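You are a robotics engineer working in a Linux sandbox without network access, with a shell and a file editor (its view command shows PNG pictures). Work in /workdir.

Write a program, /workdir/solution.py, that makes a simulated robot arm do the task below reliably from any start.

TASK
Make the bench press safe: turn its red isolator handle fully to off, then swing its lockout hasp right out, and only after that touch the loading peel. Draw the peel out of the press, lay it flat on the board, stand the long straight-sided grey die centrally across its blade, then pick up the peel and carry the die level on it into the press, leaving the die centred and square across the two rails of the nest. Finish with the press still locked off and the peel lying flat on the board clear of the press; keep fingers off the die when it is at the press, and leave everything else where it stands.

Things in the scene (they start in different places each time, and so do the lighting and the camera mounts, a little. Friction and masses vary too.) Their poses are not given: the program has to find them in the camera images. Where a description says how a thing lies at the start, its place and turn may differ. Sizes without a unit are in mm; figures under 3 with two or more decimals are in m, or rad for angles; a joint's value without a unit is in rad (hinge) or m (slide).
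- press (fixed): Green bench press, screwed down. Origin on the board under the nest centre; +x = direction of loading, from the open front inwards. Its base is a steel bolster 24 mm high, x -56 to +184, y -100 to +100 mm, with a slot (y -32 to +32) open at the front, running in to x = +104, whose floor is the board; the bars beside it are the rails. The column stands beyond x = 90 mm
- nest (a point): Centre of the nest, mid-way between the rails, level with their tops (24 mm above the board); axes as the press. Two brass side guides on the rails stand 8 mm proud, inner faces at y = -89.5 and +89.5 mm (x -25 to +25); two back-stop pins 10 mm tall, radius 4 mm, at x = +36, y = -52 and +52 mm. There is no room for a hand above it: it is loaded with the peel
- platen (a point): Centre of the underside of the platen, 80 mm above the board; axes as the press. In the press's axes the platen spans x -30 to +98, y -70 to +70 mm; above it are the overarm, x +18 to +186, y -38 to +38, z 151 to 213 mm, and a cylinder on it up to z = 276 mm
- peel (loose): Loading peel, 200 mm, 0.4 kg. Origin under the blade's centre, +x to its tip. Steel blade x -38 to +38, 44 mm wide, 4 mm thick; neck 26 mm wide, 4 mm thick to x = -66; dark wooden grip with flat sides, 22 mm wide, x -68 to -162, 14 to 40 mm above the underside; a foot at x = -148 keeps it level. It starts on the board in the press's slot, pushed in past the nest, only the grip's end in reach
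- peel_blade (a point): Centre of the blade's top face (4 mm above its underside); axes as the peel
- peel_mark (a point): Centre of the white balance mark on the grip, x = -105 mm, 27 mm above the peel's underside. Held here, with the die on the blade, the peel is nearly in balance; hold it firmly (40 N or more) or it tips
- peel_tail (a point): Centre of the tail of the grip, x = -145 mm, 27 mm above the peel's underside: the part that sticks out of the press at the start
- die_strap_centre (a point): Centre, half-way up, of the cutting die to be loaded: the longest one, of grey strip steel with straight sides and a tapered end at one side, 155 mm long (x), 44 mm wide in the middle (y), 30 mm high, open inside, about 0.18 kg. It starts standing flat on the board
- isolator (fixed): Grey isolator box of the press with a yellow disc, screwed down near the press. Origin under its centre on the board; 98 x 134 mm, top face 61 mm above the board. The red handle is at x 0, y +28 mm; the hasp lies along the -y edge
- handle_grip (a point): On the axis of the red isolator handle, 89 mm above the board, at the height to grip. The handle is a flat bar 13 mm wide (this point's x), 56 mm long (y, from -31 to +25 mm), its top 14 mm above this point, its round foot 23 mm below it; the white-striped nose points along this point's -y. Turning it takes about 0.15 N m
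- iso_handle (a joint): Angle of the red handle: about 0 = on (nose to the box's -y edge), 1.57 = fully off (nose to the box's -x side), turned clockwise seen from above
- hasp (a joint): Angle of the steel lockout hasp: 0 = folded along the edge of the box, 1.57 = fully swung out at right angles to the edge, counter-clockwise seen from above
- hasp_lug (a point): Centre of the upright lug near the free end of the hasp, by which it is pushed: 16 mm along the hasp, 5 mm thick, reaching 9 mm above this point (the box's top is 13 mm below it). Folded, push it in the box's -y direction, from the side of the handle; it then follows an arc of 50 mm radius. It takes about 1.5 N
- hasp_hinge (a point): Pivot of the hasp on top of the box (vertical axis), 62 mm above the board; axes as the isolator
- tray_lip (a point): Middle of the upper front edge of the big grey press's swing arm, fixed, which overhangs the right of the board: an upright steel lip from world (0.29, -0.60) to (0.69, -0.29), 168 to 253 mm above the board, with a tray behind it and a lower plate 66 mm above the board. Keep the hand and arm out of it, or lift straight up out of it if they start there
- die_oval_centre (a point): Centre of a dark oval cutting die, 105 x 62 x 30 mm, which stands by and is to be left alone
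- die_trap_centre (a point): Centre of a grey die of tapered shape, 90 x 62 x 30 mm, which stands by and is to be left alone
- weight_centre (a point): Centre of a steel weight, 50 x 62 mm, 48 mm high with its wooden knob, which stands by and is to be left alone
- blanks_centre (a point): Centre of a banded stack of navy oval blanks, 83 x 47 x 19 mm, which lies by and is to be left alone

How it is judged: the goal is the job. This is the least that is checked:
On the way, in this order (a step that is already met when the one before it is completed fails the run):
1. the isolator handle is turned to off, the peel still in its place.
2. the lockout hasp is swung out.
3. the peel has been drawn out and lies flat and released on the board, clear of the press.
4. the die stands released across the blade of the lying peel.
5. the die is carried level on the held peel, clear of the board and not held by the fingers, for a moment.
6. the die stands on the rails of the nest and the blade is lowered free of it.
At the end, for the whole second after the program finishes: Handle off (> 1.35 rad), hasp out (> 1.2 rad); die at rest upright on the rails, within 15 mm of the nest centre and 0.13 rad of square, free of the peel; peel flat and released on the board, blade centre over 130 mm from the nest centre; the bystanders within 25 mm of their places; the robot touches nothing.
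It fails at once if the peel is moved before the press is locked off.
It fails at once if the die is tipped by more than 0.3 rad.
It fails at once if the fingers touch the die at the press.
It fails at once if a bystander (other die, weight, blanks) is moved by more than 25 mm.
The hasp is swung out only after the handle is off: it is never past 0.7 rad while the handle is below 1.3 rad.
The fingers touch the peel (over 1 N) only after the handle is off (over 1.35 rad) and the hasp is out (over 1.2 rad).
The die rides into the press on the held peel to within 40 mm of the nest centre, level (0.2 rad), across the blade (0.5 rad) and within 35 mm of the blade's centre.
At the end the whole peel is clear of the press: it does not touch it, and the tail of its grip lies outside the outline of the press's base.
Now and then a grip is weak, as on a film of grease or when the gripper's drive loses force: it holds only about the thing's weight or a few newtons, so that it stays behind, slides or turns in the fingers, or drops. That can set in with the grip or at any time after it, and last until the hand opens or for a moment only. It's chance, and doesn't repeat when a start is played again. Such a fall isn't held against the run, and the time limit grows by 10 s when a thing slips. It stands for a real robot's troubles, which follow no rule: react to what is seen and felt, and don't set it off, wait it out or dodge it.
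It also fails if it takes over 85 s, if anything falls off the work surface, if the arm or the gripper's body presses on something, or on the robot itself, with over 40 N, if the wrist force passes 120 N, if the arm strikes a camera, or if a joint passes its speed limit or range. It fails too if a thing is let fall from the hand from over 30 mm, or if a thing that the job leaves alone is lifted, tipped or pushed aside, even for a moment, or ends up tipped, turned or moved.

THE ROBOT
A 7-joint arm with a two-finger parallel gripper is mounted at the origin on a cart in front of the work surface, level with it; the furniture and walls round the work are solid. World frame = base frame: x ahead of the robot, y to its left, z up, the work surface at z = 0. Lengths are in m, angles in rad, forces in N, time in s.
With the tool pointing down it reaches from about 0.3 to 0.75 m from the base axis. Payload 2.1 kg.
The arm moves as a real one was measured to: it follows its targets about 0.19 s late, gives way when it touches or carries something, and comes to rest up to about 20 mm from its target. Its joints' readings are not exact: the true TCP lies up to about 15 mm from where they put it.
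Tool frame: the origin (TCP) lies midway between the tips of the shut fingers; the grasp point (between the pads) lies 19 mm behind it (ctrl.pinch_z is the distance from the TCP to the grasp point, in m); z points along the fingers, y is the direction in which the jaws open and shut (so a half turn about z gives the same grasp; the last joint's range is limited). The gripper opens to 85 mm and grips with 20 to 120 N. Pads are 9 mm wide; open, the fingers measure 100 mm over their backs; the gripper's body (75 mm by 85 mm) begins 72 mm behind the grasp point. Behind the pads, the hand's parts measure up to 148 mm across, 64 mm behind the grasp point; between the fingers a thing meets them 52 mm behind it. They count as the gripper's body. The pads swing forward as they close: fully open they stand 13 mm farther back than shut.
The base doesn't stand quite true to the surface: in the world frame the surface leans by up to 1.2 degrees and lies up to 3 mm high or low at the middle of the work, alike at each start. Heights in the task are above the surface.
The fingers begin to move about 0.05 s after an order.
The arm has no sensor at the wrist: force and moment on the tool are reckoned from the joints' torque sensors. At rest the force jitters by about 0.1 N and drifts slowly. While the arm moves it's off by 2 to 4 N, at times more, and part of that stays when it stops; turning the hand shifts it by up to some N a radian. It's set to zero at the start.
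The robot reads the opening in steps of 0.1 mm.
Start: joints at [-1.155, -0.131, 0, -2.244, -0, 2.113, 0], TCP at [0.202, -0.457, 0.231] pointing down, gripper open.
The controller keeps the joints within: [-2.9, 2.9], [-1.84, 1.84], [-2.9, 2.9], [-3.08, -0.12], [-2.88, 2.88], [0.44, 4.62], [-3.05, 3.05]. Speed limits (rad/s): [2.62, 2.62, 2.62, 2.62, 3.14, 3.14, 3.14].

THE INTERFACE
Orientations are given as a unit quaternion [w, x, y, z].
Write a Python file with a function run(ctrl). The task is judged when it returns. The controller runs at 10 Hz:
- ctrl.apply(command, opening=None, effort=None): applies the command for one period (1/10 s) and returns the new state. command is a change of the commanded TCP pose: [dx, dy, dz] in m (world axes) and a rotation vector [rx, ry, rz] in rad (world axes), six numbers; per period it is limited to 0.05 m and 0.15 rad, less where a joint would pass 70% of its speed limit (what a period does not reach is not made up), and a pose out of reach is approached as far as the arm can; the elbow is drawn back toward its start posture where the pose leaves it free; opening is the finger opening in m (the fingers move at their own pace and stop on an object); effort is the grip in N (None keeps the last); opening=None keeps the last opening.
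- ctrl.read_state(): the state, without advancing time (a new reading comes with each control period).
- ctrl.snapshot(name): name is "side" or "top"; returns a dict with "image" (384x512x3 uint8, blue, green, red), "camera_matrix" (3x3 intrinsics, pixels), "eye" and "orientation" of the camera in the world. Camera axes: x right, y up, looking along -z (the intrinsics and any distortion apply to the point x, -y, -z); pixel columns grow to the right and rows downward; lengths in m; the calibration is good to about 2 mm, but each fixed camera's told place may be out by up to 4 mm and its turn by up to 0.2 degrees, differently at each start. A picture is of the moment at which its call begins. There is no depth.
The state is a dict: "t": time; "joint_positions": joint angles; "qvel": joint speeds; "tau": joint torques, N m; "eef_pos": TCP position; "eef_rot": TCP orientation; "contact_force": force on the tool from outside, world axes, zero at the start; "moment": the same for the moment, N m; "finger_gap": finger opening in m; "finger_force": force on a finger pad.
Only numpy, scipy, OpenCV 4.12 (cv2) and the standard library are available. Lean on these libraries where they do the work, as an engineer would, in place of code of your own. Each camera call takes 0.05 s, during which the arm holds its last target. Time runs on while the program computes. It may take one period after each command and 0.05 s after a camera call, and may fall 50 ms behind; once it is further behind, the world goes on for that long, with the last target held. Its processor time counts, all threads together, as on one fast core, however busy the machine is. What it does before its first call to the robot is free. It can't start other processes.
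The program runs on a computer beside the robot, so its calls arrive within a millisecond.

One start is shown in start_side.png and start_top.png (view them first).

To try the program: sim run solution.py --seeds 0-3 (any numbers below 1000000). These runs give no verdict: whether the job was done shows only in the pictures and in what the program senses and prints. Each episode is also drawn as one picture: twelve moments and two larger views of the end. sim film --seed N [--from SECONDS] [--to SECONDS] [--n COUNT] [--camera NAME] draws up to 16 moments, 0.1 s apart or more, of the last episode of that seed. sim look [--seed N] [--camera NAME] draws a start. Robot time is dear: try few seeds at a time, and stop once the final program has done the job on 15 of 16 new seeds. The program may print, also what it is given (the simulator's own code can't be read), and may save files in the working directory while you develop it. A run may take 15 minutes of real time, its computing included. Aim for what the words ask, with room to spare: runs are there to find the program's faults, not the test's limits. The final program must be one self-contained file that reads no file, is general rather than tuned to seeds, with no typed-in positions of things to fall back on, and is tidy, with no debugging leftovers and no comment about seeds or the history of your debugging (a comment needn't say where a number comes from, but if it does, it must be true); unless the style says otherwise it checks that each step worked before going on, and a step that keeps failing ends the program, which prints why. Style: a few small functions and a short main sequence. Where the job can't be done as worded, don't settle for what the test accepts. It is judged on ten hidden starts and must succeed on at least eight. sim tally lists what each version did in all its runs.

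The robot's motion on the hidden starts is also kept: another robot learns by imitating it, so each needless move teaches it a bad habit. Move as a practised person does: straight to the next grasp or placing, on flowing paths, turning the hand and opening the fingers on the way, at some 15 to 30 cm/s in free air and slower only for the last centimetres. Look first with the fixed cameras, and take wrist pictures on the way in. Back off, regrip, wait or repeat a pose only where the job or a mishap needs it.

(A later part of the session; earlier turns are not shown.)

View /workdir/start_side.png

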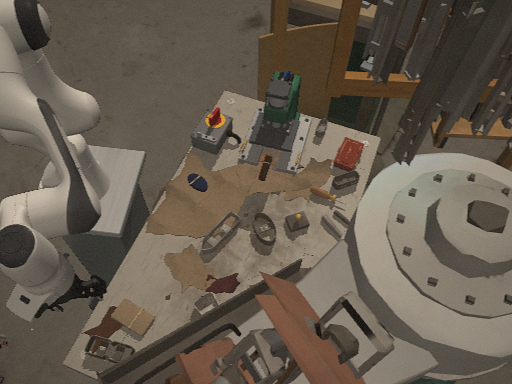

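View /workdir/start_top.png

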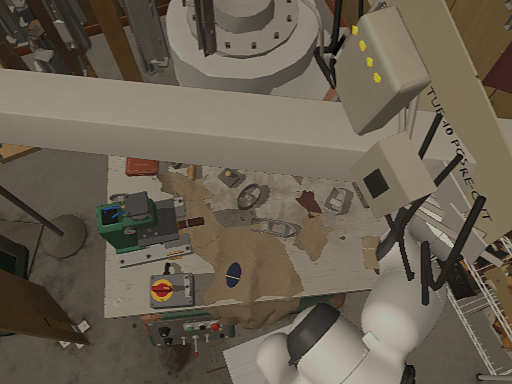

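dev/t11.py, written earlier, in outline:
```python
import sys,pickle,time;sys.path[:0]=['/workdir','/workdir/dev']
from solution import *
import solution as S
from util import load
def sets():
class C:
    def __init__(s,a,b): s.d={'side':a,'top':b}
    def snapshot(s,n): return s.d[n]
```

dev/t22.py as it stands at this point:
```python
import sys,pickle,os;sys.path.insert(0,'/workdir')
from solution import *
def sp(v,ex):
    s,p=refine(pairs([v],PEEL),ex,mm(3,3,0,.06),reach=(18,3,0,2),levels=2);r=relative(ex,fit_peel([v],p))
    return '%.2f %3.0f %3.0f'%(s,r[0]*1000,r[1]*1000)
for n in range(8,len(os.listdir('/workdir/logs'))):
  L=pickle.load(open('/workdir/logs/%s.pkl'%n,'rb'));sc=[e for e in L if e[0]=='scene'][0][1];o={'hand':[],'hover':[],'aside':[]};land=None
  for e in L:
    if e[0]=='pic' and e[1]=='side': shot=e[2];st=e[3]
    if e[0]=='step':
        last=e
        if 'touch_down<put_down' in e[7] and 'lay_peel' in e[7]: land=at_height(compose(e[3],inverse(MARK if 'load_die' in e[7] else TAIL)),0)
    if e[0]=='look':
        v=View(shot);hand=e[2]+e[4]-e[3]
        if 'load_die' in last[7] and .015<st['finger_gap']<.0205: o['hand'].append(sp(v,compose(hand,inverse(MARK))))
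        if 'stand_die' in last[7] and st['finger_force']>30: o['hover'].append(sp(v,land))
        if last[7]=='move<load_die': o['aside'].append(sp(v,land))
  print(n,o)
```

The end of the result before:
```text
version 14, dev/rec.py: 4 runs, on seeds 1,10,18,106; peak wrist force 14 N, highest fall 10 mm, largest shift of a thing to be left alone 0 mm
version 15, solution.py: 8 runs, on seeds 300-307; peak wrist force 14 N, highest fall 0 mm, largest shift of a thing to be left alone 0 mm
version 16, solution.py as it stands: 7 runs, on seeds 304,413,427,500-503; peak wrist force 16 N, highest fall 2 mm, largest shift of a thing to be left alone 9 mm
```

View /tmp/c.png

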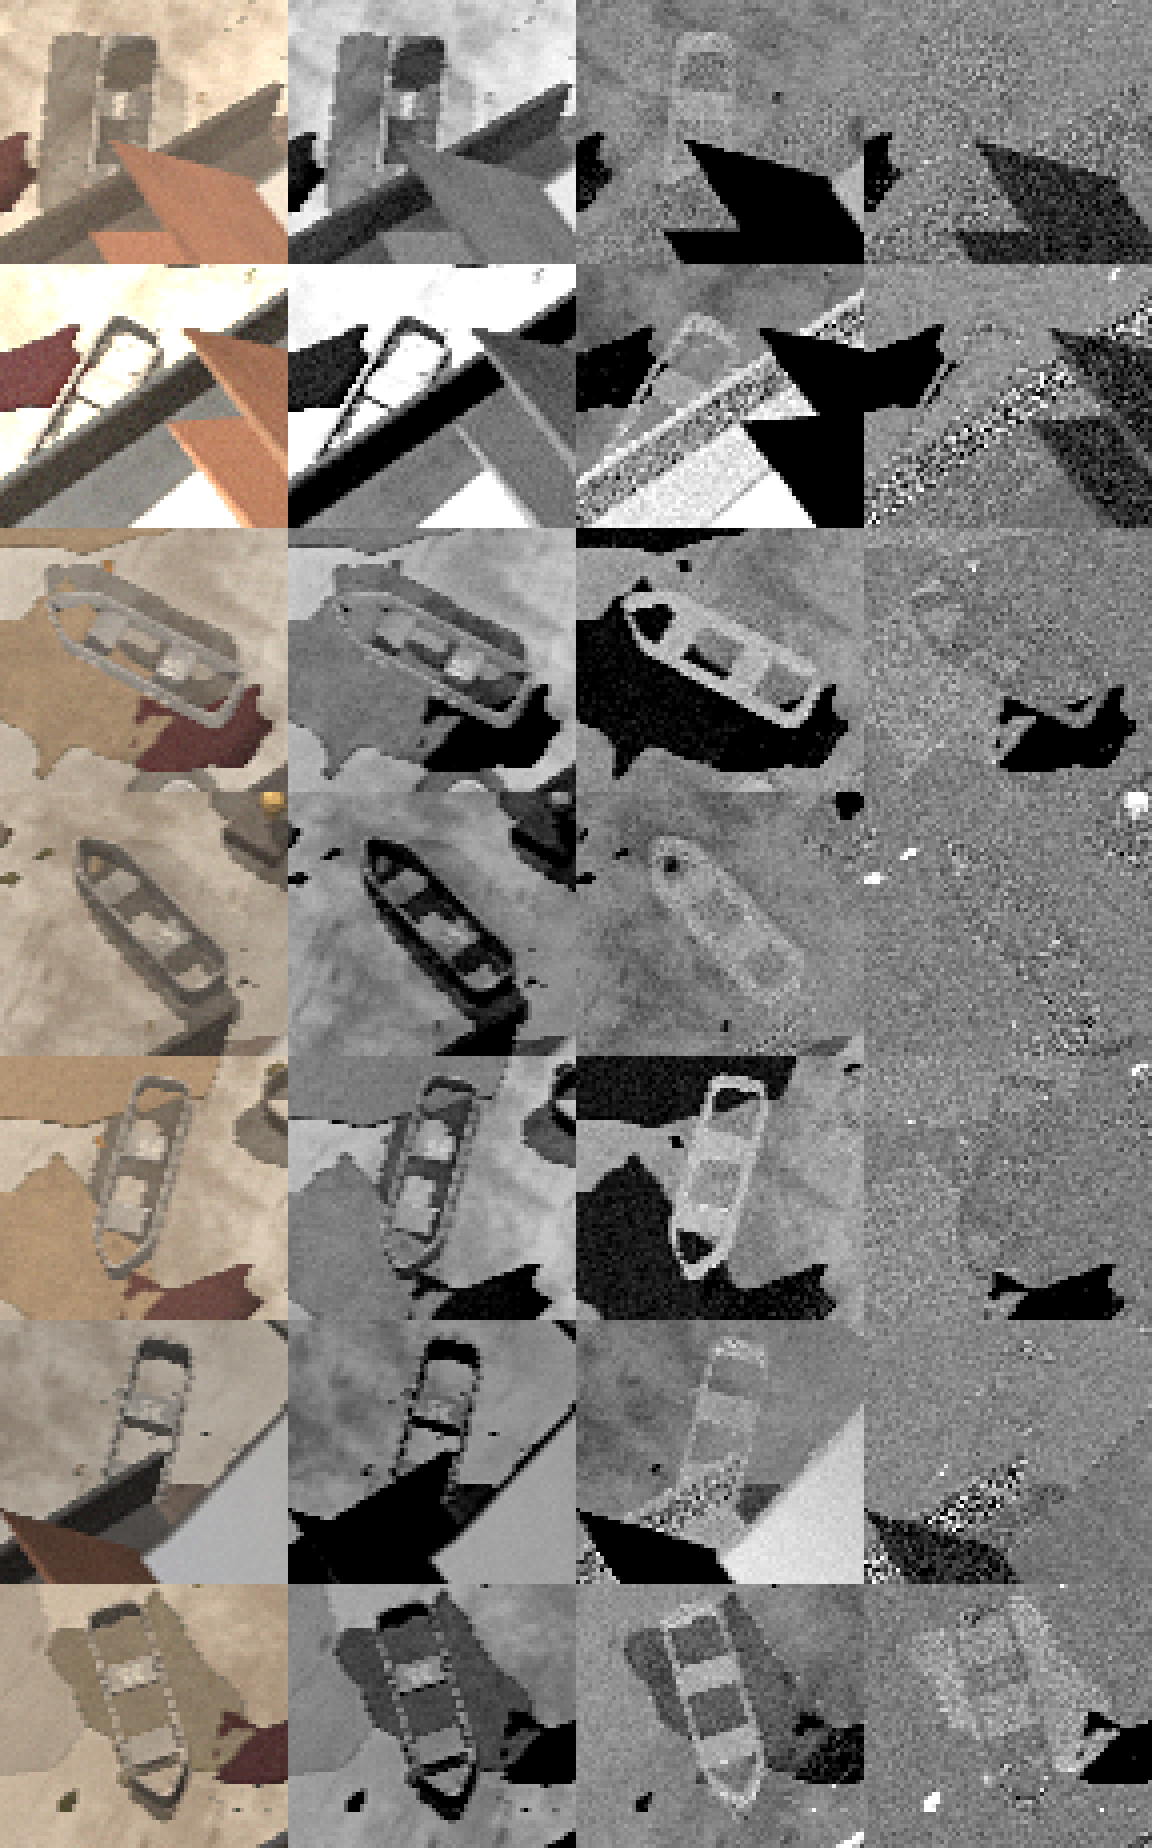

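```bash
cd /workdir && cat > dev/t22.py <<'E'
# ground truth + beam edge
import sys;sys.path[:0]=['/workdir','/workdir/dev']
from t11 import *
from multiprocessing import Pool
from scipy.optimize import least_squares
R={r[0]:r for r in pickle.load(open('/tmp/R.pkl','rb'))}
S.find=lambda name,views,model,least,taken=():scan(views,model,taken)[1]
def job(x):
    name,a,b=x;cv2.setNumThreads(1)
    s=survey(C(a,b));side,top=View(a),View(b);raw=top.eye.copy();top.eye=s.top_eye
    die=s.die
    if name in('d72','d73'):
        c={'d72':mm(560,-300),'d73':mm(610,-240)}[name]
        M=[stripe('blue',.05,DIE_OUTLINE,15,9)]+DIE[1:]
        die=max([refine(pairs([side,top],M),c+mm(yaw=y),mm(4,4,0,.05),reach=(8,8,0,2)) for y in np.arange(-3.1,3.1,.25)],key=lambda h:h[0])[1]
        die=fit_die([side,side,top],die)[1]
        print(name,u(die),[match(pairs(v,DIE),[die]) for v in([side],[top],[side,side,top])])
    return name,dict(a=a,b=b,eye=s.top_eye,raw=raw,die=die,fx=s.fixtures[:11],oval=s.fixtures[11],trap=R[name][5] if name in R else None)
with Pool(4) as p: G=dict(p.map(job,list(sets())))
pickle.dump(G,open('/workdir/dev/G.pkl','wb'))
ims=[cv2.resize(G[k]['b']['image'][100:260],None,fx=3,fy=3) for k in('d72','d73','d52','d30')]
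cv2.imwrite('/tmp/c.png',np.vstack(ims))
E=np.array([g['raw'] for g in G.values()]);print(E.mean(0),E.std(0))
E
OMP_NUM_THREADS=1 python3 dev/t22.py
```

View /tmp/c.png

```text
d72 [ 534. -320. -203.] [array([0.32]), array([0.36]), array([0.38])]
d73 [ 593. -246. -157.] [array([0.09]), array([0.14]), array([0.12])]
[0.07 0.09 1.39] [0.01 0.01 0.01]
```

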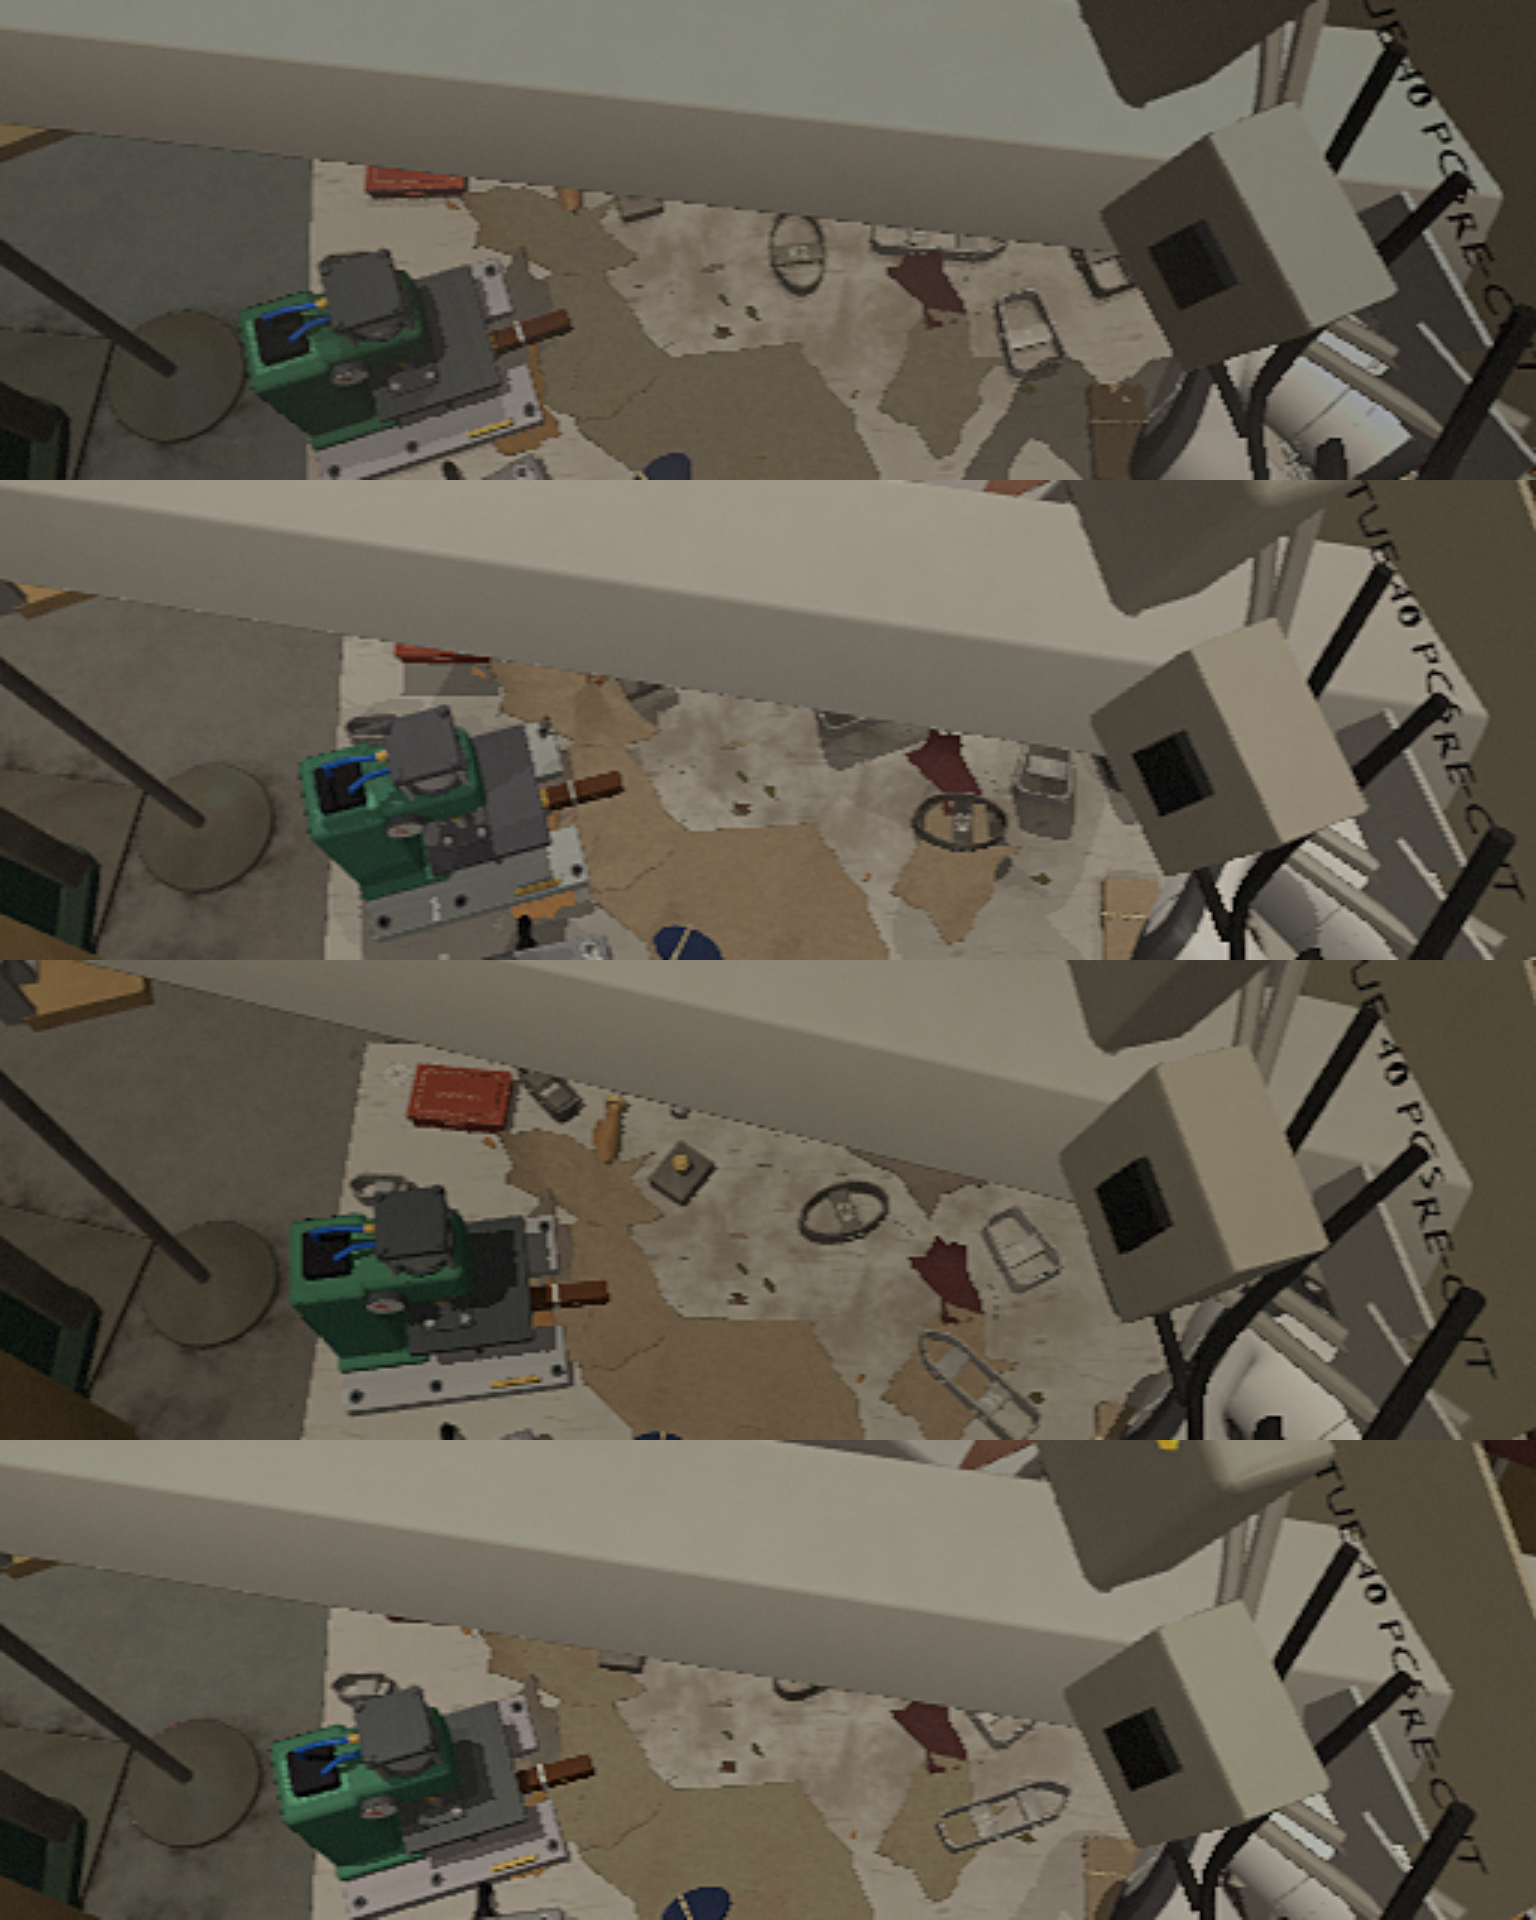

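```bash
cd /workdir && cat > dev/t23.py <<'E'
import sys;sys.path[:0]=['/workdir','/workdir/dev']
from t11 import *
from scipy.optimize import least_squares
G=pickle.load(open('dev/G.pkl','rb'))
us=np.arange(10,340,3.);L=[]
for k,g in G.items():
    im=np.log(g['b']['image'].astype(np.float32)+10)
    gr=np.minimum(np.abs(cv2.Sobel(im,-1,0,1,ksize=3)).max(-1),.8)
    P=grid(np.arange(70,170,.5),np.arange(15,110,.5));V=np.float32(P[:,:1]+P[:,1:]*us/512);U=np.float32(V*0+us)
    sc=np.concatenate([(cv2.remap(gr,U[i:i+30000],V[i:i+30000],1)-cv2.remap(gr,U[i:i+30000],V[i:i+30000]-4,1)-cv2.remap(gr,U[i:i+30000],V[i:i+30000]-24,1)*0).mean(1) for i in range(0,len(P),30000)])
    v0,s=P[sc.argmax()];L.append((View(g['b']),np.array([(u_,v0+s*u_/512) for u_ in(60,330)])))
def res(p):
    o=[]
    for v,px in L:
        a,b=v.pixels(np.array([(p[0],.15,p[1]),(p[2],-.15,p[3])])).astype(float);n=np.array([-(b-a)[1],(b-a)[0]]);n/=np.linalg.norm(n)
        o+=list((px-a)@n)
    return np.array(o)
r=least_squares(res,[.35,.7,.3,.7],loss='cauchy',diff_step=1e-3);np.set_printoptions(precision=4);print(r.x);np.set_printoptions(precision=1);print(res(r.x))
E
python3 dev/t23.py
```

```text
[0.3302 1.0221 0.1772 1.014 ]
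[-3.7 -3.1  2.3  3.1 -3.4 -2.7 -2.5 -2.2  2.9  4.6  0.4  1.4 -0.7 -1.   0.5  0.7 -1.5 -1.3 -3.8 -3.5 -1.4 -0.6  2.3  2.5  0.3  1.8 -1.3 -0.6 35.6 37.3 -0.5 -0.6  0.4  0.6  2.7  3.3  0.5  1.2  1.
  1.7 -0.9  0.3 33.3 35.4 -2.8 -2.8  0.1  0.4  0.5  0.9 31.  33.8 32.9 35.1 -0.4 -0.7  0.1 -1.1  0.7  1.2 -0.5  0.7 -0.1 -0.5 -1.1 -0.5 -0.9 -0.2 -0.4 -0.4 -0.2 -0.2  0.2  1.   0.6 -4.8  1.2  1.8
 -1.2 -1.3  1.7  1.9  1.4  1.5  2.7  4.1 -1.8 -1.  -3.  -3.2  0.1  0.4  0.4 -6.6  0.3 -0.6 -0.4 -0.5 -2.4 -2.4 30.1 32.9  0.2  1.4 35.3 30.1 29.8 32.5  2.2  2.8 -4.4 -2.7 -0.4  0.  -0.6 -1.1 -3.6
 -2.6 29.9 28.6 -2.  -1.9 28.3 30.4 -2.6 -1.3  1.5  1.9  0.8  0.2  1.2  1.5 -1.  -0.5 -1.9 -1.  -1.4 -0.7  0.7  1.6  1.5  1.5  0.5  0.6 -4.1 -3.8  1.9  2.6 -3.9 -3.3  2.3  3.7  0.5  0.5 -1.1 -1.8
 -0.3  0.3 33.  35.3  2.7  2.8]
```

```bash
cd /workdir && cat > dev/t24.py <<'E'
import sys;sys.path[:0]=['/workdir','/workdir/dev']
from t11 import *
G=pickle.load(open('dev/G.pkl','rb'))
g=G['d73'];side=View(g['a']);c=(side.pixels(np.array([[.55,-.17,0]]))[0]*4).astype(int)
P=side.on_level((np.array([(459,255),(432,255),(423,380.)])-[400,260]+c-1.5)/4,.024);d=P[2]-P[1];yaw=np.arctan2(d[1],d[0])
p=compose(np.r_[P[0,:2],0,yaw],mm(76));print(u(p))
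o=side.silhouette('blue',.05,[place(w,p) for w in DIE_WALLS],p,.012)
p2=refine([(side,o)],p,reach=3);print(p2[0],u(p2[1]));g['die']=p2[1]
pickle.dump(G,open('dev/G.pkl','wb'))
print(match(pairs([side],DIE),[p2[1]]))
o=[]
for k in 'd73','d72':
  g=G[k];side,top=View(g['a']),View(g['b']);top.eye=g['eye']
  for v,sh in (side,g['a']),(top,g['b']):
    im=cv2.resize(sh['image'],None,fx=6,fy=6,interpolation=cv2.INTER_CUBIC);im=cv2.convertScaleAbs(im,alpha=120/np.median(im))
    for q in v.pixels(outline_of(DIE_OUTLINE,g['die'])+[0,0,.024]): cv2.circle(im,tuple((q*6+2.5).round().astype(int)),1,(0,255,0),-1)
    o.append(cv2.getRectSubPix(im,(450,450),tuple(map(float,v.pixels(g['die'][None,:3])[0]*6))))
cv2.imwrite('/tmp/c.png',np.hstack(o))
print([len(load(i)['side']) for i in range(22)])
E
python3 dev/t24.py
```

View /tmp/c.png

```text
[ 598. -245. -151.]
0.4093091781825236 [ 598. -244. -153.]
[0.14]
[2, 2, 2, 2, 2, 2, 2, 2, 2, 2, 2, 2, 2, 2, 2, 2, 2, 2, 2, 2, 1, 1]
```

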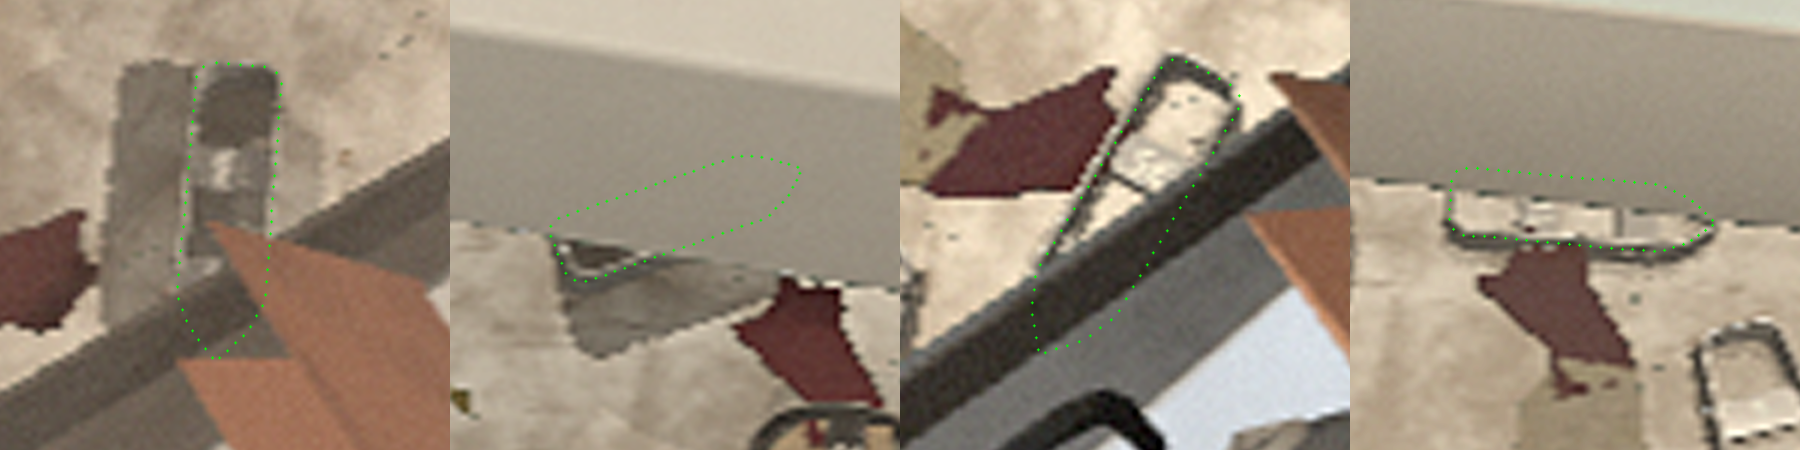

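```bash
cd /workdir && cat > dev/t25.py <<'E'
import sys;sys.path[:0]=['/workdir','/workdir/dev']
from t11 import *
from multiprocessing import Pool
G=pickle.load(open('/workdir/dev/G.pkl','rb'))
e0,e1=np.array([.3302,.15,1.022]),np.array([.1772,-.15,1.014]);dd=e1-e0
BEAM=np.array([e0-.3*dd,e1+.1*dd,e1+.1*dd+[.15,0,0],e0-.3*dd+[.15,0,0]])-[.004,0,0]
def hide(v,poly):
    for k,c in v.channels.items():
        c=v.channels[k]=c.copy();cv2.fillConvexPoly(c,np.int32(poly.round()),(np.nan,)*3)
def views(g,syn,seed):
    side,top=View(g['a']),View(g['b']);hide(top,top.pixels(BEAM));top.eye=g['eye']
    if syn:
        r=np.random.default_rng(seed)
        hide(top,top.pixels(place(np.array([(-95,-45,0),(95,-45,0),(95,45,0),(-95,45,0)])*MM+[0,0,.012],g['die'])))
        f=g['die']+mm(yaw=r.uniform(-1,1)+np.pi*r.integers(2))
        hide(side,side.pixels(place(np.array([(15,-95,0),(100,-95,0),(100,95,0),(15,95,0)])*MM+[0,0,.012],f)))
    return side,top
def mk(lo,meanflank=False):
  def m(seen,poses):
    sc=[]
    for view,(ch,scale,inside,flanks,_) in seen:
        ar=(np.mean if meanflank else np.max)([view.sample(ch,place(f,poses)) for f in flanks],axis=0)
        sc.append(np.maximum(np.tanh((view.sample(ch,place(inside,poses))-ar).max(-1)/scale),lo))
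    sc=np.hstack(sc);return np.nansum(sc,1)/np.sqrt((np.isfinite(sc).sum(1)+1)*sc.shape[1])
  return m
def coarse(vs,model,taken,cell=.004):
    half = int(max(np.linalg.norm(probes.inside[:, :2], axis=1).max() for probes in model) / cell) + 6
    xs, ys = (np.arange(low - half * cell, high + half * cell, cell) for low, high in WORK_AREA)
    maps=[]
    for probes in model:
        points = grid(xs, ys, [probes.inside[0, 2]]).reshape(len(xs), len(ys), 3)
        maps.append(sum(np.tanh(top_hat(v.sample(probes.channel, points), round(probes.breadth / cell)) / probes.scale) for v in vs))
    centres = grid(xs[half:-half], ys[half:-half]).reshape(len(xs) - 2 * half, -1, 2)
    free = np.ones(centres.shape[:2], np.uint8)
    for pose in taken: free[np.linalg.norm(centres - pose[:2], axis=2) < 0.055] = 0
    found=[]
    for yaw in np.arange(0, 2 * np.pi, 0.1):
        response = 0
        for plan, (_, _, inside, flanks, _) in zip(maps, model):
            kernel = np.zeros((2 * half + 1,) * 2, np.float32)
            for points, weight in [(inside, 1)] + [(flank, -1 / len(flanks)) for flank in flanks]:
                cells = np.rint(place(points, mm(yaw=yaw))[:, :2] / cell).astype(int) + half
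                np.add.at(kernel, tuple(cells.T), weight)
            response = response + cv2.matchTemplate(plan, kernel, cv2.TM_CCORR)
        fr=free.copy()
        for k in range(4):
            _, peak, _, (j, i) = cv2.minMaxLoc(response, fr);cv2.circle(fr,(j,i),6,0,-1)
            found.append((peak, *centres[i, j], 0, wrap(yaw)))
    out=[]
    for h in sorted(found)[::-1]:
        p=np.array(h[1:])
        if all(np.linalg.norm((p-q)[:2])>.02 or abs(wrap(p[3]-q[3]))>.25 for q in out): out.append(p)
    return out
same=lambda p,q:np.linalg.norm((p-q)[:2])<.012 and abs(wrap(p[3]-q[3]))<.2
def pl(s): return [stripe('blue',s,[(x,-15),(x,15)],20,19) for x in(-29,29)]
BL=lambda s:[stripe('blue',s,DIE_OUTLINE,15,9)]+pl(s)
PL=[prism(rectangle(x-12,x+12,20),17,20) for x in(-29,29)]
def sil(vs,p,chs,plates=True): return [(v,v.silhouette(c,s,[place(w,p) for w in DIE_WALLS+(PL if plates and c=='blue' else [])],p,.012)) for v in vs for c,s in chs]
if __name__=='__main__':
  def job(x):
    k,syn=x;cv2.setNumThreads(1);g=G[k];vs=views(g,syn,len(k)+int(k[1:]))
    o={}
    C1=coarse(vs,DIE,[*g['fx'],g['oval']]);C2=coarse(vs,BL(.08),[*g['fx'],g['oval']]);C3=coarse(vs,DIE+BL(.08),[*g['fx'],g['oval']])
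    rank=[min([i for i,p in enumerate(c) if same(p,g['die'])],default=999) for c in(C1,C2,C3)]
    F=[p for p in C1[:10]+C2[:10] if np.linalg.norm((p-g['die'])[:2])>.07]
    if not F: F=[p for p in C3 if np.linalg.norm((p-g['die'])[:2])>.07][:3]
    V={'cur':(0,lambda p:pairs(vs,DIE)),'curS':(-1,lambda p:pairs(vs,DIE)),'b08':(0,lambda p:pairs(vs,BL(.08))),'b05S':(-1,lambda p:pairs(vs,BL(.05))),
       'silb':(-1,lambda p:sil(vs,p,[('blue',.05)])),'silb0':(0,lambda p:sil(vs,p,[('blue',.06)])),'silbs':(-1,lambda p:sil(vs,p,[('blue',.05),('steel',.4)])),'silb+cur':(-1,lambda p:sil(vs,p,[('blue',.05)])+pairs(vs,DIE)),'silb+cur0':(0,lambda p:sil(vs,p,[('blue',.06)])+pairs(vs,DIE))}
    for n,(lo,f) in V.items():
        S.match=mk(lo)
        r=[refine(f(p),p,levels=2) for p in [g['die']]+F]
        b=max(r[1:],key=lambda h:h[0]);o[n]=(r[0][0],b[0],b[1])
    return k,syn,rank,o
  with Pool(4) as p: R=p.map(job,[(k,s) for s in(0,1) for k in G if not(s and k in('d72','d73','d41','d55','d69'))],1)
  pickle.dump(R,open('/tmp/R2.pkl','wb'))
  for s in 0,1:
    Q=[r for r in R if r[1]==s];print('syn',s,'ranks',np.sort([r[2] for r in Q],0)[[-1,-2,-3,-5,-10,-20]].T.tolist())
    for n in Q[0][3]:
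        A=np.array([r[3][n][:2] for r in Q]);print('%10s'%n,'fails',(A[:,0]<A[:,1]).sum(),'true',np.percentile(A[:,0],[0,10,50]),'false',np.percentile(A[:,1],[50,90,100]),'ratio',np.sort(A[:,0]/A[:,1])[[0,1,2,5,10,38]])
  for r in R:
    if r[0] in('d72','d73','d41','d55','d69'): print(r[0],r[2],' '.join('%s %.2f/%.2f'%(n,*v[:2]) for n,v in r[3].items()))
E
time OMP_NUM_THREADS=1 python3 dev/t25.py
```

```text
syn 0 ranks [[999, 55, 5, 1, 0, 0], [999, 999, 88, 1, 0, 0], [999, 999, 37, 0, 0, 0]]
       cur fails 2 true [0.13 0.45 0.61] false [0.29 0.36 0.42] ratio [0.53 0.71 1.04 1.39 1.59 2.14]
      curS fails 2 true [0.12 0.43 0.6 ] false [0.23 0.3  0.36] ratio [0.59 0.85 1.09 1.55 2.   2.6 ]
       b08 fails 9 true [0.1  0.25 0.42] false [0.23 0.27 0.33] ratio [0.39 0.57 0.67 0.88 1.03 1.8 ]
      b05S fails 2 true [0.07 0.28 0.48] false [0.08 0.16 0.24] ratio [-359.14 -293.57 -245.28  -16.91   -7.52    4.11]
      silb fails 3 true [0.18 0.39 0.64] false [0.24 0.31 0.35] ratio [0.79 0.89 0.97 1.45 1.66 2.39]
     silb0 fails 7 true [0.2  0.39 0.61] false [0.35 0.4  0.44] ratio [0.46 0.68 0.77 0.99 1.13 1.65]
     silbs fails 2 true [0.19 0.46 0.65] false [0.27 0.33 0.42] ratio [0.67 0.77 1.15 1.54 1.84 2.3 ]
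  silb+cur fails 3 true [0.17 0.42 0.64] false [0.21 0.28 0.33] ratio [0.89 0.93 0.95 1.73 1.85 2.7 ]
 silb+cur0 fails 5 true [0.19 0.43 0.62] false [0.31 0.35 0.41] ratio [0.5  0.67 0.89 1.13 1.34 1.92]
syn 1 ranks [[999, 999, 999, 999, 999, 43], [999, 999, 999, 999, 999, 999], [999, 999, 999, 999, 999, 41]]
       cur fails 11 true [0.17 0.28 0.37] false [0.28 0.34 0.39] ratio [0.62 0.74 0.81 0.92 0.99 1.24]
      curS fails 4 true [0.17 0.28 0.37] false [0.23 0.28 0.33] ratio [0.73 0.91 0.94 1.08 1.22 1.57]
       b08 fails 30 true [0.12 0.16 0.26] false [0.23 0.27 0.31] ratio [0.5  0.51 0.51 0.61 0.76 1.13]
      b05S fails 0 true [0.15 0.2  0.31] false [0.08 0.16 0.2 ] ratio [-123.83  -46.18  -40.08  -24.37    1.25    3.05]
      silb fails 3 true [0.2  0.31 0.4 ] false [0.26 0.3  0.35] ratio [0.8  0.83 0.93 1.12 1.2  1.55]
     silb0 fails 34 true [0.2  0.29 0.38] false [0.37 0.41 0.48] ratio [0.51 0.6  0.6  0.74 0.8  1.04]
     silbs fails 5 true [0.19 0.31 0.39] false [0.27 0.32 0.4 ] ratio [0.72 0.85 0.86 1.03 1.18 1.42]
  silb+cur fails 1 true [0.19 0.3  0.38] false [0.21 0.26 0.33] ratio [0.93 1.01 1.07 1.24 1.34 1.79]
 silb+cur0 fails 20 true [0.19 0.28 0.37] false [0.32 0.36 0.41] ratio [0.56 0.64 0.66 0.82 0.88 1.13]
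d41 [5, 999, 37] cur 0.28/0.24 curS 0.26/0.18 b08 0.13/0.22 b05S 0.09/0.07 silb 0.25/0.22 silb0 0.28/0.35 silbs 0.30/0.25 silb+cur 0.25/0.18 silb+cur0 0.28/0.30
d55 [55, 999, 999] cur 0.19/0.27 curS 0.18/0.22 b08 0.10/0.26 b05S 0.09/0.09 silb 0.18/0.22 silb0 0.20/0.43 silbs 0.19/0.28 silb+cur 0.17/0.20 silb+cur0 0.19/0.38
d69 [0, 0, 0] cur 0.55/0.28 curS 0.54/0.25 b08 0.27/0.22 b05S 0.30/0.06 silb 0.38/0.28 silb0 0.39/0.35 silbs 0.45/0.28 silb+cur 0.41/0.23 silb+cur0 0.43/0.30
d72 [1, 88, 3] cur 0.37/0.35 curS 0.33/0.30 b08 0.17/0.22 b05S 0.07/0.08 silb 0.22/0.24 silb0 0.27/0.35 silbs 0.32/0.27 silb+cur 0.22/0.24 silb+cur0 0.28/0.31
d73 [999, 69, 999] cur 0.13/0.24 curS 0.12/0.20 b08 0.15/0.22 b05S 0.16/0.10 silb 0.24/0.24 silb0 0.25/0.36 silbs 0.21/0.27 silb+cur 0.20/0.21 silb+cur0 0.21/0.32

real	1m2.654s
user	4m4.588s
sys	0m0.619s
```

```bash
cd /workdir && python3 -c "
import sys;sys.path[:0]=['/workdir','/workdir/dev']
from t11 import *
for i in 0,5,11:
    a,b=[np.log(s['image'].astype(float)+10)[200:260,250:330] for s in load(i)['side']]
    d=(a-b);print(d.std((0,1)),(d[...,0]-d[...,2]).std()/2**.5)
"
cat > dev/grab4.py <<'E'
import pickle
def run(ctrl):
    d={'side':[ctrl.snapshot('side') for _ in range(4)],'top':[ctrl.snapshot('top') for _ in range(4)]}
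    n=0
    while True:
        try: f=open('/workdir/data/m%d.pkl'%n,'xb'); break
        except FileExistsError: n+=1
    pickle.dump(d,f); f.close(); print('data',n)
E
sim run dev/grab4.py --seeds 304,413,427,500,501 | egrep 'seed|data'
```

```text
[0.04 0.03 0.03] 0.01915314740437776
[0.03 0.02 0.02] 0.013952421043041136
[0.03 0.03 0.02] 0.013594208343762453
seed 304: ran (1.7 s)
    data 2
seed 413: ran (1.7 s)
    data 1
seed 427: ran (1.7 s)
    data 0
seed 500: ran (1.7 s)
    data 3
seed 501: ran (1.7 s)
    data 4
```

```bash
cd /workdir && cat > dev/t26.py <<'E'
import sys;sys.path[:0]=['/workdir','/workdir/dev']
from t25 import *
for k,m in dict(d41=2,d55=1,d69=0,d72=3,d73=4).items():
    d=pickle.load(open('/workdir/data/m%d.pkl'%m,'rb'));g=dict(G[k])
    for a,c in ('a','side'),('b','top'): g[a]=dict(d[c][0],image=np.mean([s['image'] for s in d[c]],0))
    G['m'+k[1:]]=g
def coarse(vs,model,taken,cell=.004,norm=1):
    half = int(max(np.linalg.norm(probes.inside[:, :2], axis=1).max() for probes in model) / cell) + 6
    xs, ys = (np.arange(low - half * cell, high + half * cell, cell) for low, high in WORK_AREA)
    maps=[]
    for probes in model:
        points = grid(xs, ys, [probes.inside[0, 2]]).reshape(len(xs), len(ys), 3)
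        pl=[v.sample(probes.channel, points) for v in vs]
        vis=cv2.blur(np.float32(sum(np.isfinite(p[...,0]) for p in pl)),(21,21))
        maps.append(sum(np.tanh(top_hat(p, round(probes.breadth / cell)) / probes.scale) for p in pl)/np.sqrt(vis+.2)**norm)
    centres = grid(xs[half:-half], ys[half:-half]).reshape(len(xs) - 2 * half, -1, 2)
    free = np.uint8(np.linalg.norm(centres,axis=2)<.75)
    for pose in taken: free[np.linalg.norm(centres - pose[:2], axis=2) < 0.055] = 0
    found=[]
    for yaw in np.arange(0, 2 * np.pi, 0.1):
        response = 0
        for plan, (_, _, inside, flanks, _) in zip(maps, model):
            kernel = np.zeros((2 * half + 1,) * 2, np.float32)
            for points, weight in [(inside, 1)] + [(flank, -1 / len(flanks)) for flank in flanks]:
                cells = np.rint(place(points, mm(yaw=yaw))[:, :2] / cell).astype(int) + half
                np.add.at(kernel, tuple(cells.T), weight)
            response = response + cv2.matchTemplate(plan, kernel, cv2.TM_CCORR)
        _, peak, _, (j, i) = cv2.minMaxLoc(response, free)
        found.append((peak, *centres[i, j], 0, wrap(yaw)))
    return [np.array(h[1:]) for h in sorted(found)[::-1]]
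ST=[stripe('steel',.3,DIE_OUTLINE,15,9)];B=lambda s,r=9:[stripe('blue',s,DIE_OUTLINE,15,r)]
def job(x):
    k,syn=x;cv2.setNumThreads(1);g=G[k];vs=views(g,syn,len(k)+int(k[1:]))
    trap=g['trap'] if g['trap'] is not None else {'72':mm(420,-372),'73':mm(510,-385)}[k[1:]]
    tk=[*g['fx'],g['oval']]+[trap]*int(trap[1]<-.3)
    o={}
    Cs=[coarse(vs,DIE,tk,norm=0),coarse(vs,DIE,tk),coarse(vs,BL(.06),tk),coarse(vs,ST+BL(.06),tk),coarse(vs,ST+B(.1),tk)]
    rank=[min([i for i,p in enumerate(c) if same(p,g['die'])],default=99) for c in Cs]
    F=[p for c in Cs[1:4] for p in [p for p in c if np.linalg.norm((p-g['die'])[:2])>.07][:8]]
    F=F or [mm(600,0)]
    V={'cur':(0,lambda p:pairs(vs,DIE)),'curS':(-1,lambda p:pairs(vs,DIE)),'b05S':(-1,lambda p:pairs(vs,BL(.05))),'st+b':(-1,lambda p:pairs(vs,ST+BL(.05))),
       'st+b3':(-1,lambda p:pairs(vs,ST+BL(.03))),'st15':(-1,lambda p:pairs(vs,[ST[0]._replace(scale=.12)]+pl(.05))),
       'silb':(-1,lambda p:sil(vs,p,[('blue',.05)])),'silb+cur':(-1,lambda p:sil(vs,p,[('blue',.05)])+pairs(vs,DIE)),'silb+st+b':(-1,lambda p:sil(vs,p,[('blue',.05)])+pairs(vs,ST+BL(.05)))}
    for n,(lo,f) in V.items():
        S.match=mk(lo)
        r=[refine(f(p),p,levels=3) for p in [g['die']]+F]
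        b=max(r[1:],key=lambda h:h[0]);o[n]=(r[0][0],b[0],b[1])
    return k,syn,rank,o
if __name__=='__main__':
  H=('72','73','41','55','69')
  with Pool(4) as p: R=p.map(job,[(k,s) for s in(0,1) for k in G if not(s and k[1:] in H)],1)
  for s in 0,1:
    Q=[r for r in R if r[1]==s and r[0][1:] not in H];print('syn',s,'ranks',np.sort([r[2] for r in Q],0)[[-1,-2,-3,-5,-10,-20]].T.tolist())
    for n in Q[0][3]:
        A=np.array([r[3][n][:2] for r in Q]);print('%10s'%n,'fails',(A[:,0]<A[:,1]).sum(),'true',np.percentile(A[:,0],[0,10,50]),'false',np.percentile(A[:,1],[50,90,100]),'diff',np.sort(A[:,0]-A[:,1])[[0,1,2,5,10,38]])
  for r in R:
    if r[0][1:] in H: print(r[0],r[2],' '.join('%s %.2f/%.2f'%(n,*v[:2]) for n,v in r[3].items()),u(r[3]['st+b'][2]))
E
time OMP_NUM_THREADS=1 python3 dev/t26.py
```

```text
syn 0 ranks [[1, 0, 0, 0, 0, 0], [1, 0, 0, 0, 0, 0], [0, 0, 0, 0, 0, 0], [0, 0, 0, 0, 0, 0], [1, 0, 0, 0, 0, 0]]
       cur fails 0 true [0.36 0.47 0.63] false [0.28 0.32 0.37] diff [0.1  0.1  0.15 0.18 0.21 0.36]
      curS fails 0 true [0.34 0.45 0.61] false [0.21 0.26 0.3 ] diff [0.14 0.16 0.19 0.24 0.28 0.42]
      b05S fails 0 true [0.22 0.3  0.48] false [0.08 0.14 0.21] diff [0.1  0.17 0.17 0.22 0.26 0.42]
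      st+b fails 0 true [0.24 0.42 0.55] false [0.13 0.2  0.23] diff [0.09 0.19 0.25 0.28 0.31 0.44]
     st+b3 fails 0 true [0.27 0.45 0.6 ] false [0.13 0.2  0.23] diff [0.11 0.23 0.3  0.32 0.35 0.47]
      st15 fails 0 true [0.46 0.6  0.81] false [0.28 0.32 0.36] diff [0.2  0.22 0.28 0.32 0.38 0.54]
      silb fails 0 true [0.35 0.47 0.66] false [0.27 0.31 0.36] diff [0.01 0.09 0.13 0.18 0.23 0.37]
  silb+cur fails 0 true [0.31 0.47 0.65] false [0.22 0.28 0.32] diff [0.07 0.14 0.18 0.23 0.28 0.42]
 silb+st+b fails 0 true [0.29 0.44 0.63] false [0.19 0.25 0.29] diff [0.09 0.18 0.18 0.26 0.27 0.43]
syn 1 ranks [[99, 99, 99, 99, 99, 99], [99, 99, 99, 99, 29, 2], [99, 99, 99, 99, 99, 19], [99, 99, 99, 99, 10, 1], [99, 99, 99, 99, 37, 6]]
       cur fails 8 true [0.17 0.28 0.38] false [0.27 0.31 0.37] diff [-0.07 -0.05 -0.05 -0.02  0.01  0.1 ]
      curS fails 3 true [0.17 0.28 0.38] false [0.21 0.25 0.3 ] diff [-0.02 -0.01 -0.01  0.02  0.07  0.16]
      b05S fails 1 true [0.15 0.2  0.31] false [0.06 0.12 0.17] diff [-0.02  0.06  0.07  0.13  0.15  0.26]
      st+b fails 1 true [0.16 0.25 0.34] false [0.12 0.17 0.23] diff [-0.02  0.03  0.03  0.09  0.12  0.22]
     st+b3 fails 1 true [0.19 0.28 0.37] false [0.12 0.17 0.23] diff [-0.    0.05  0.06  0.12  0.16  0.25]
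      st15 fails 1 true [0.23 0.39 0.46] false [0.27 0.3  0.37] diff [-0.04  0.03  0.04  0.06  0.13  0.2 ]
      silb fails 4 true [0.21 0.31 0.41] false [0.26 0.31 0.34] diff [-0.05 -0.05 -0.03  0.02  0.04  0.14]
  silb+cur fails 2 true [0.2  0.3  0.39] false [0.21 0.24 0.32] diff [-0.03 -0.01  0.02  0.06  0.08  0.18]
 silb+st+b fails 2 true [0.19 0.28 0.37] false [0.17 0.21 0.28] diff [-0.01 -0.01  0.05  0.08  0.1   0.2 ]
d41 [6, 2, 99, 6, 11] cur 0.28/0.25 curS 0.26/0.20 b05S 0.09/0.08 st+b 0.18/0.11 st+b3 0.19/0.10 st15 0.36/0.26 silb 0.25/0.22 silb+cur 0.25/0.17 silb+st+b 0.22/0.15 [ 431. -331.  148.]
d55 [99, 38, 99, 99, 99] cur 0.20/0.30 curS 0.19/0.18 b05S 0.09/0.10 st+b 0.14/0.11 st+b3 0.15/0.11 st15 0.27/0.24 silb 0.18/0.24 silb+cur 0.17/0.20 silb+st+b 0.16/0.17 [ 429. -332. -122.]
d69 [0, 0, 0, 0, 0] cur 0.55/0.27 curS 0.54/0.21 b05S 0.31/0.10 st+b 0.43/0.16 st+b3 0.47/0.14 st15 0.67/0.26 silb 0.38/0.28 silb+cur 0.41/0.23 silb+st+b 0.38/0.20 [269. 251. 128.]
d72 [0, 0, 17, 0, 0] cur 0.37/0.33 curS 0.34/0.29 b05S 0.07/0.10 st+b 0.21/0.20 st+b3 0.23/0.21 st15 0.41/0.36 silb 0.22/0.26 silb+cur 0.22/0.24 silb+st+b 0.19/0.20 [ 364. -353.  289.]
d73 [99, 99, 24, 44, 59] cur 0.13/0.24 curS 0.12/0.20 b05S 0.17/0.10 st+b 0.15/0.16 st+b3 0.17/0.15 st15 0.23/0.24 silb 0.24/0.25 silb+cur 0.21/0.22 silb+st+b 0.20/0.19 [273. 245. 132.]
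m41 [9, 5, 99, 8, 17] cur 0.27/0.25 curS 0.25/0.17 b05S 0.09/0.07 st+b 0.18/0.11 st+b3 0.19/0.09 st15 0.34/0.24 silb 0.26/0.24 silb+cur 0.25/0.17 silb+st+b 0.22/0.15 [ 430. -329.  144.]
m55 [42, 42, 99, 99, 99] cur 0.19/0.27 curS 0.19/0.17 b05S 0.09/0.10 st+b 0.14/0.11 st+b3 0.15/0.11 st15 0.26/0.24 silb 0.17/0.23 silb+cur 0.17/0.20 silb+st+b 0.16/0.17 [ 429. -332. -121.]
m69 [0, 0, 0, 0, 0] cur 0.56/0.28 curS 0.55/0.20 b05S 0.32/0.13 st+b 0.44/0.18 st+b3 0.48/0.16 st15 0.67/0.25 silb 0.41/0.26 silb+cur 0.43/0.22 silb+st+b 0.40/0.20 [268. 247. 126.]
m72 [0, 0, 19, 0, 0] cur 0.37/0.32 curS 0.33/0.28 b05S 0.09/0.09 st+b 0.20/0.18 st+b3 0.22/0.19 st15 0.40/0.34 silb 0.22/0.26 silb+cur 0.23/0.23 silb+st+b 0.19/0.19 [ 362. -352.  290.]
m73 [99, 99, 8, 43, 99] cur 0.12/0.23 curS 0.11/0.20 b05S 0.17/0.13 st+b 0.15/0.18 st+b3 0.17/0.16 st15 0.22/0.24 silb 0.26/0.30 silb+cur 0.22/0.23 silb+st+b 0.21/0.19 [274. 244. 131.]

real	1m48.666s
user	7m5.236s
sys	0m0.636s
```

```bash
cd /workdir && python3 - <<'E'
s=open('dev/t26.py').read()
s=s.replace("ST=[stripe","WORK_AREA=(.32,.8),(-.42,.42)\nST=[stripe")
s=s.replace("    o={}\n","""    o={}
    for v in vs:
        L,b=v.channels['light'],v.channels['blue'];v.channels['tri']=cv2.merge([-L,2.5*b,L*.5]);v.channels['st4']=cv2.merge([-L,4*b]);v.channels['tri4']=cv2.merge([-L,4*b,L*.7])
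    M=lambda c,s,r=9,ps=.05:[stripe(c,s,DIE_OUTLINE,15,r)]+pl(ps)
""")
a=s.index("    Cs=[");b=s.index("    rank=")
s=s[:a]+"    Cs=[coarse(vs,m,tk) for m in (DIE,M('steel',.12),M('st4',.2),M('st4',.3),M('tri',.15))]\n"+s[b:]
a=s.index("    V={");b=s.index("    for n,(lo")
s=s[:a]+"""    f=lambda *a:(-1,lambda p:pairs(vs,M(*a)))
    V={'st12':f('steel',.12),'st07':f('steel',.07,9,.04),'st4':f('st4',.15),'st4r7':f('st4',.15,7.5),'st4r11':f('st4',.15,11),'tri':f('tri',.12),'tri4':f('tri4',.15),
     'st4+sil':(-1,lambda p:pairs(vs,M('st4',.15))+sil(vs,p,[('st4',.15)])),'st4+silb':(-1,lambda p:pairs(vs,M('st4',.15))+sil(vs,p,[('blue',.04)]))}
"""+s[b:]
s=s.replace("r[3]['st+b']","r[3]['st4']").replace("for k in G if not(s and k[1:] in H)","for k in G if k[0]!='m' and not(s and k[1:] in H)")
open('dev/t27.py','w').write(s)
E
time OMP_NUM_THREADS=1 python3 dev/t27.py
```

```text
syn 0 ranks [[0, 0, 0, 0, 0, 0], [0, 0, 0, 0, 0, 0], [0, 0, 0, 0, 0, 0], [0, 0, 0, 0, 0, 0], [0, 0, 0, 0, 0, 0]]
      st12 fails 0 true [0.46 0.6  0.81] false [0.28 0.32 0.36] diff [0.19 0.24 0.25 0.32 0.38 0.53]
      st07 fails 0 true [0.53 0.64 0.88] false [0.31 0.36 0.4 ] diff [0.21 0.25 0.26 0.3  0.38 0.55]
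       st4 fails 0 true [0.46 0.6  0.81] false [0.27 0.32 0.36] diff [0.19 0.24 0.26 0.32 0.38 0.53]
     st4r7 fails 0 true [0.4  0.57 0.79] false [0.25 0.3  0.35] diff [0.15 0.24 0.26 0.3  0.36 0.52]
    st4r11 fails 0 true [0.53 0.62 0.84] false [0.3  0.34 0.41] diff [0.19 0.23 0.26 0.31 0.37 0.53]
       tri fails 0 true [0.48 0.61 0.82] false [0.34 0.38 0.42] diff [0.14 0.18 0.19 0.26 0.3  0.49]
      tri4 fails 0 true [0.48 0.61 0.83] false [0.34 0.39 0.43] diff [0.14 0.19 0.19 0.27 0.3  0.48]
   st4+sil fails 0 true [0.55 0.7  0.89] false [0.44 0.48 0.53] diff [0.15 0.15 0.18 0.22 0.29 0.44]
  st4+silb fails 0 true [0.39 0.54 0.73] false [0.23 0.27 0.36] diff [0.16 0.2  0.22 0.3  0.34 0.5 ]
syn 1 ranks [[99, 99, 99, 99, 11, 3], [99, 99, 99, 99, 99, 7], [99, 99, 99, 99, 20, 3], [99, 99, 99, 99, 11, 2], [99, 99, 99, 99, 99, 15]]
      st12 fails 1 true [0.23 0.39 0.46] false [0.26 0.3  0.37] diff [-0.04  0.02  0.04  0.11  0.14  0.21]
      st07 fails 1 true [0.23 0.41 0.49] false [0.29 0.34 0.39] diff [-0.06  0.03  0.04  0.09  0.13  0.19]
       st4 fails 1 true [0.23 0.39 0.46] false [0.26 0.3  0.36] diff [-0.04  0.02  0.05  0.11  0.13  0.21]
     st4r7 fails 1 true [0.23 0.37 0.45] false [0.23 0.29 0.31] diff [-0.03  0.02  0.04  0.08  0.14  0.21]
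    st4r11 fails 1 true [0.22 0.39 0.46] false [0.27 0.32 0.38] diff [-0.05  0.04  0.05  0.07  0.12  0.19]
       tri fails 5 true [0.23 0.39 0.46] false [0.33 0.38 0.42] diff [-0.1  -0.04 -0.02  0.02  0.07  0.13]
      tri4 fails 5 true [0.23 0.39 0.46] false [0.33 0.38 0.42] diff [-0.1  -0.05 -0.02  0.03  0.07  0.13]
   st4+sil fails 7 true [0.26 0.44 0.5 ] false [0.42 0.46 0.53] diff [-0.14 -0.06 -0.05 -0.01  0.01  0.07]
  st4+silb fails 0 true [0.22 0.35 0.44] false [0.21 0.25 0.3 ] diff [0.02 0.03 0.04 0.1  0.14 0.22]
d41 [0, 2, 2, 2, 99] st12 0.36/0.26 st07 0.40/0.31 st4 0.36/0.26 st4r7 0.35/0.24 st4r11 0.37/0.27 tri 0.37/0.33 tri4 0.36/0.32 st4+sil 0.49/0.42 st4+silb 0.30/0.26 [ 429. -329. -316.]
d55 [32, 6, 9, 24, 5] st12 0.27/0.27 st07 0.30/0.31 st4 0.27/0.27 st4r7 0.25/0.26 st4r11 0.27/0.28 tri 0.28/0.37 tri4 0.27/0.37 st4+sil 0.33/0.48 st4+silb 0.21/0.23 [ 458. -312.  -62.]
d69 [0, 0, 0, 0, 0] st12 0.67/0.24 st07 0.70/0.30 st4 0.66/0.24 st4r7 0.62/0.22 st4r11 0.69/0.24 tri 0.67/0.32 tri4 0.66/0.32 st4+sil 0.68/0.47 st4+silb 0.46/0.19 [665. 164.  19.]
d72 [0, 0, 0, 0, 16] st12 0.41/0.36 st07 0.43/0.40 st4 0.41/0.36 st4r7 0.46/0.32 st4r11 0.40/0.39 tri 0.43/0.42 tri4 0.42/0.42 st4+sil 0.52/0.47 st4+silb 0.26/0.27 [ 364. -371. -307.]
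d73 [99, 99, 99, 99, 99] st12 0.23/0.23 st07 0.29/0.29 st4 0.25/0.23 st4r7 0.21/0.21 st4r11 0.24/0.28 tri 0.26/0.30 tri4 0.28/0.30 st4+sil 0.36/0.42 st4+silb 0.26/0.23 [ 390. -240.  279.]

real	1m40.504s
user	6m32.530s
sys	0m1.402s
```

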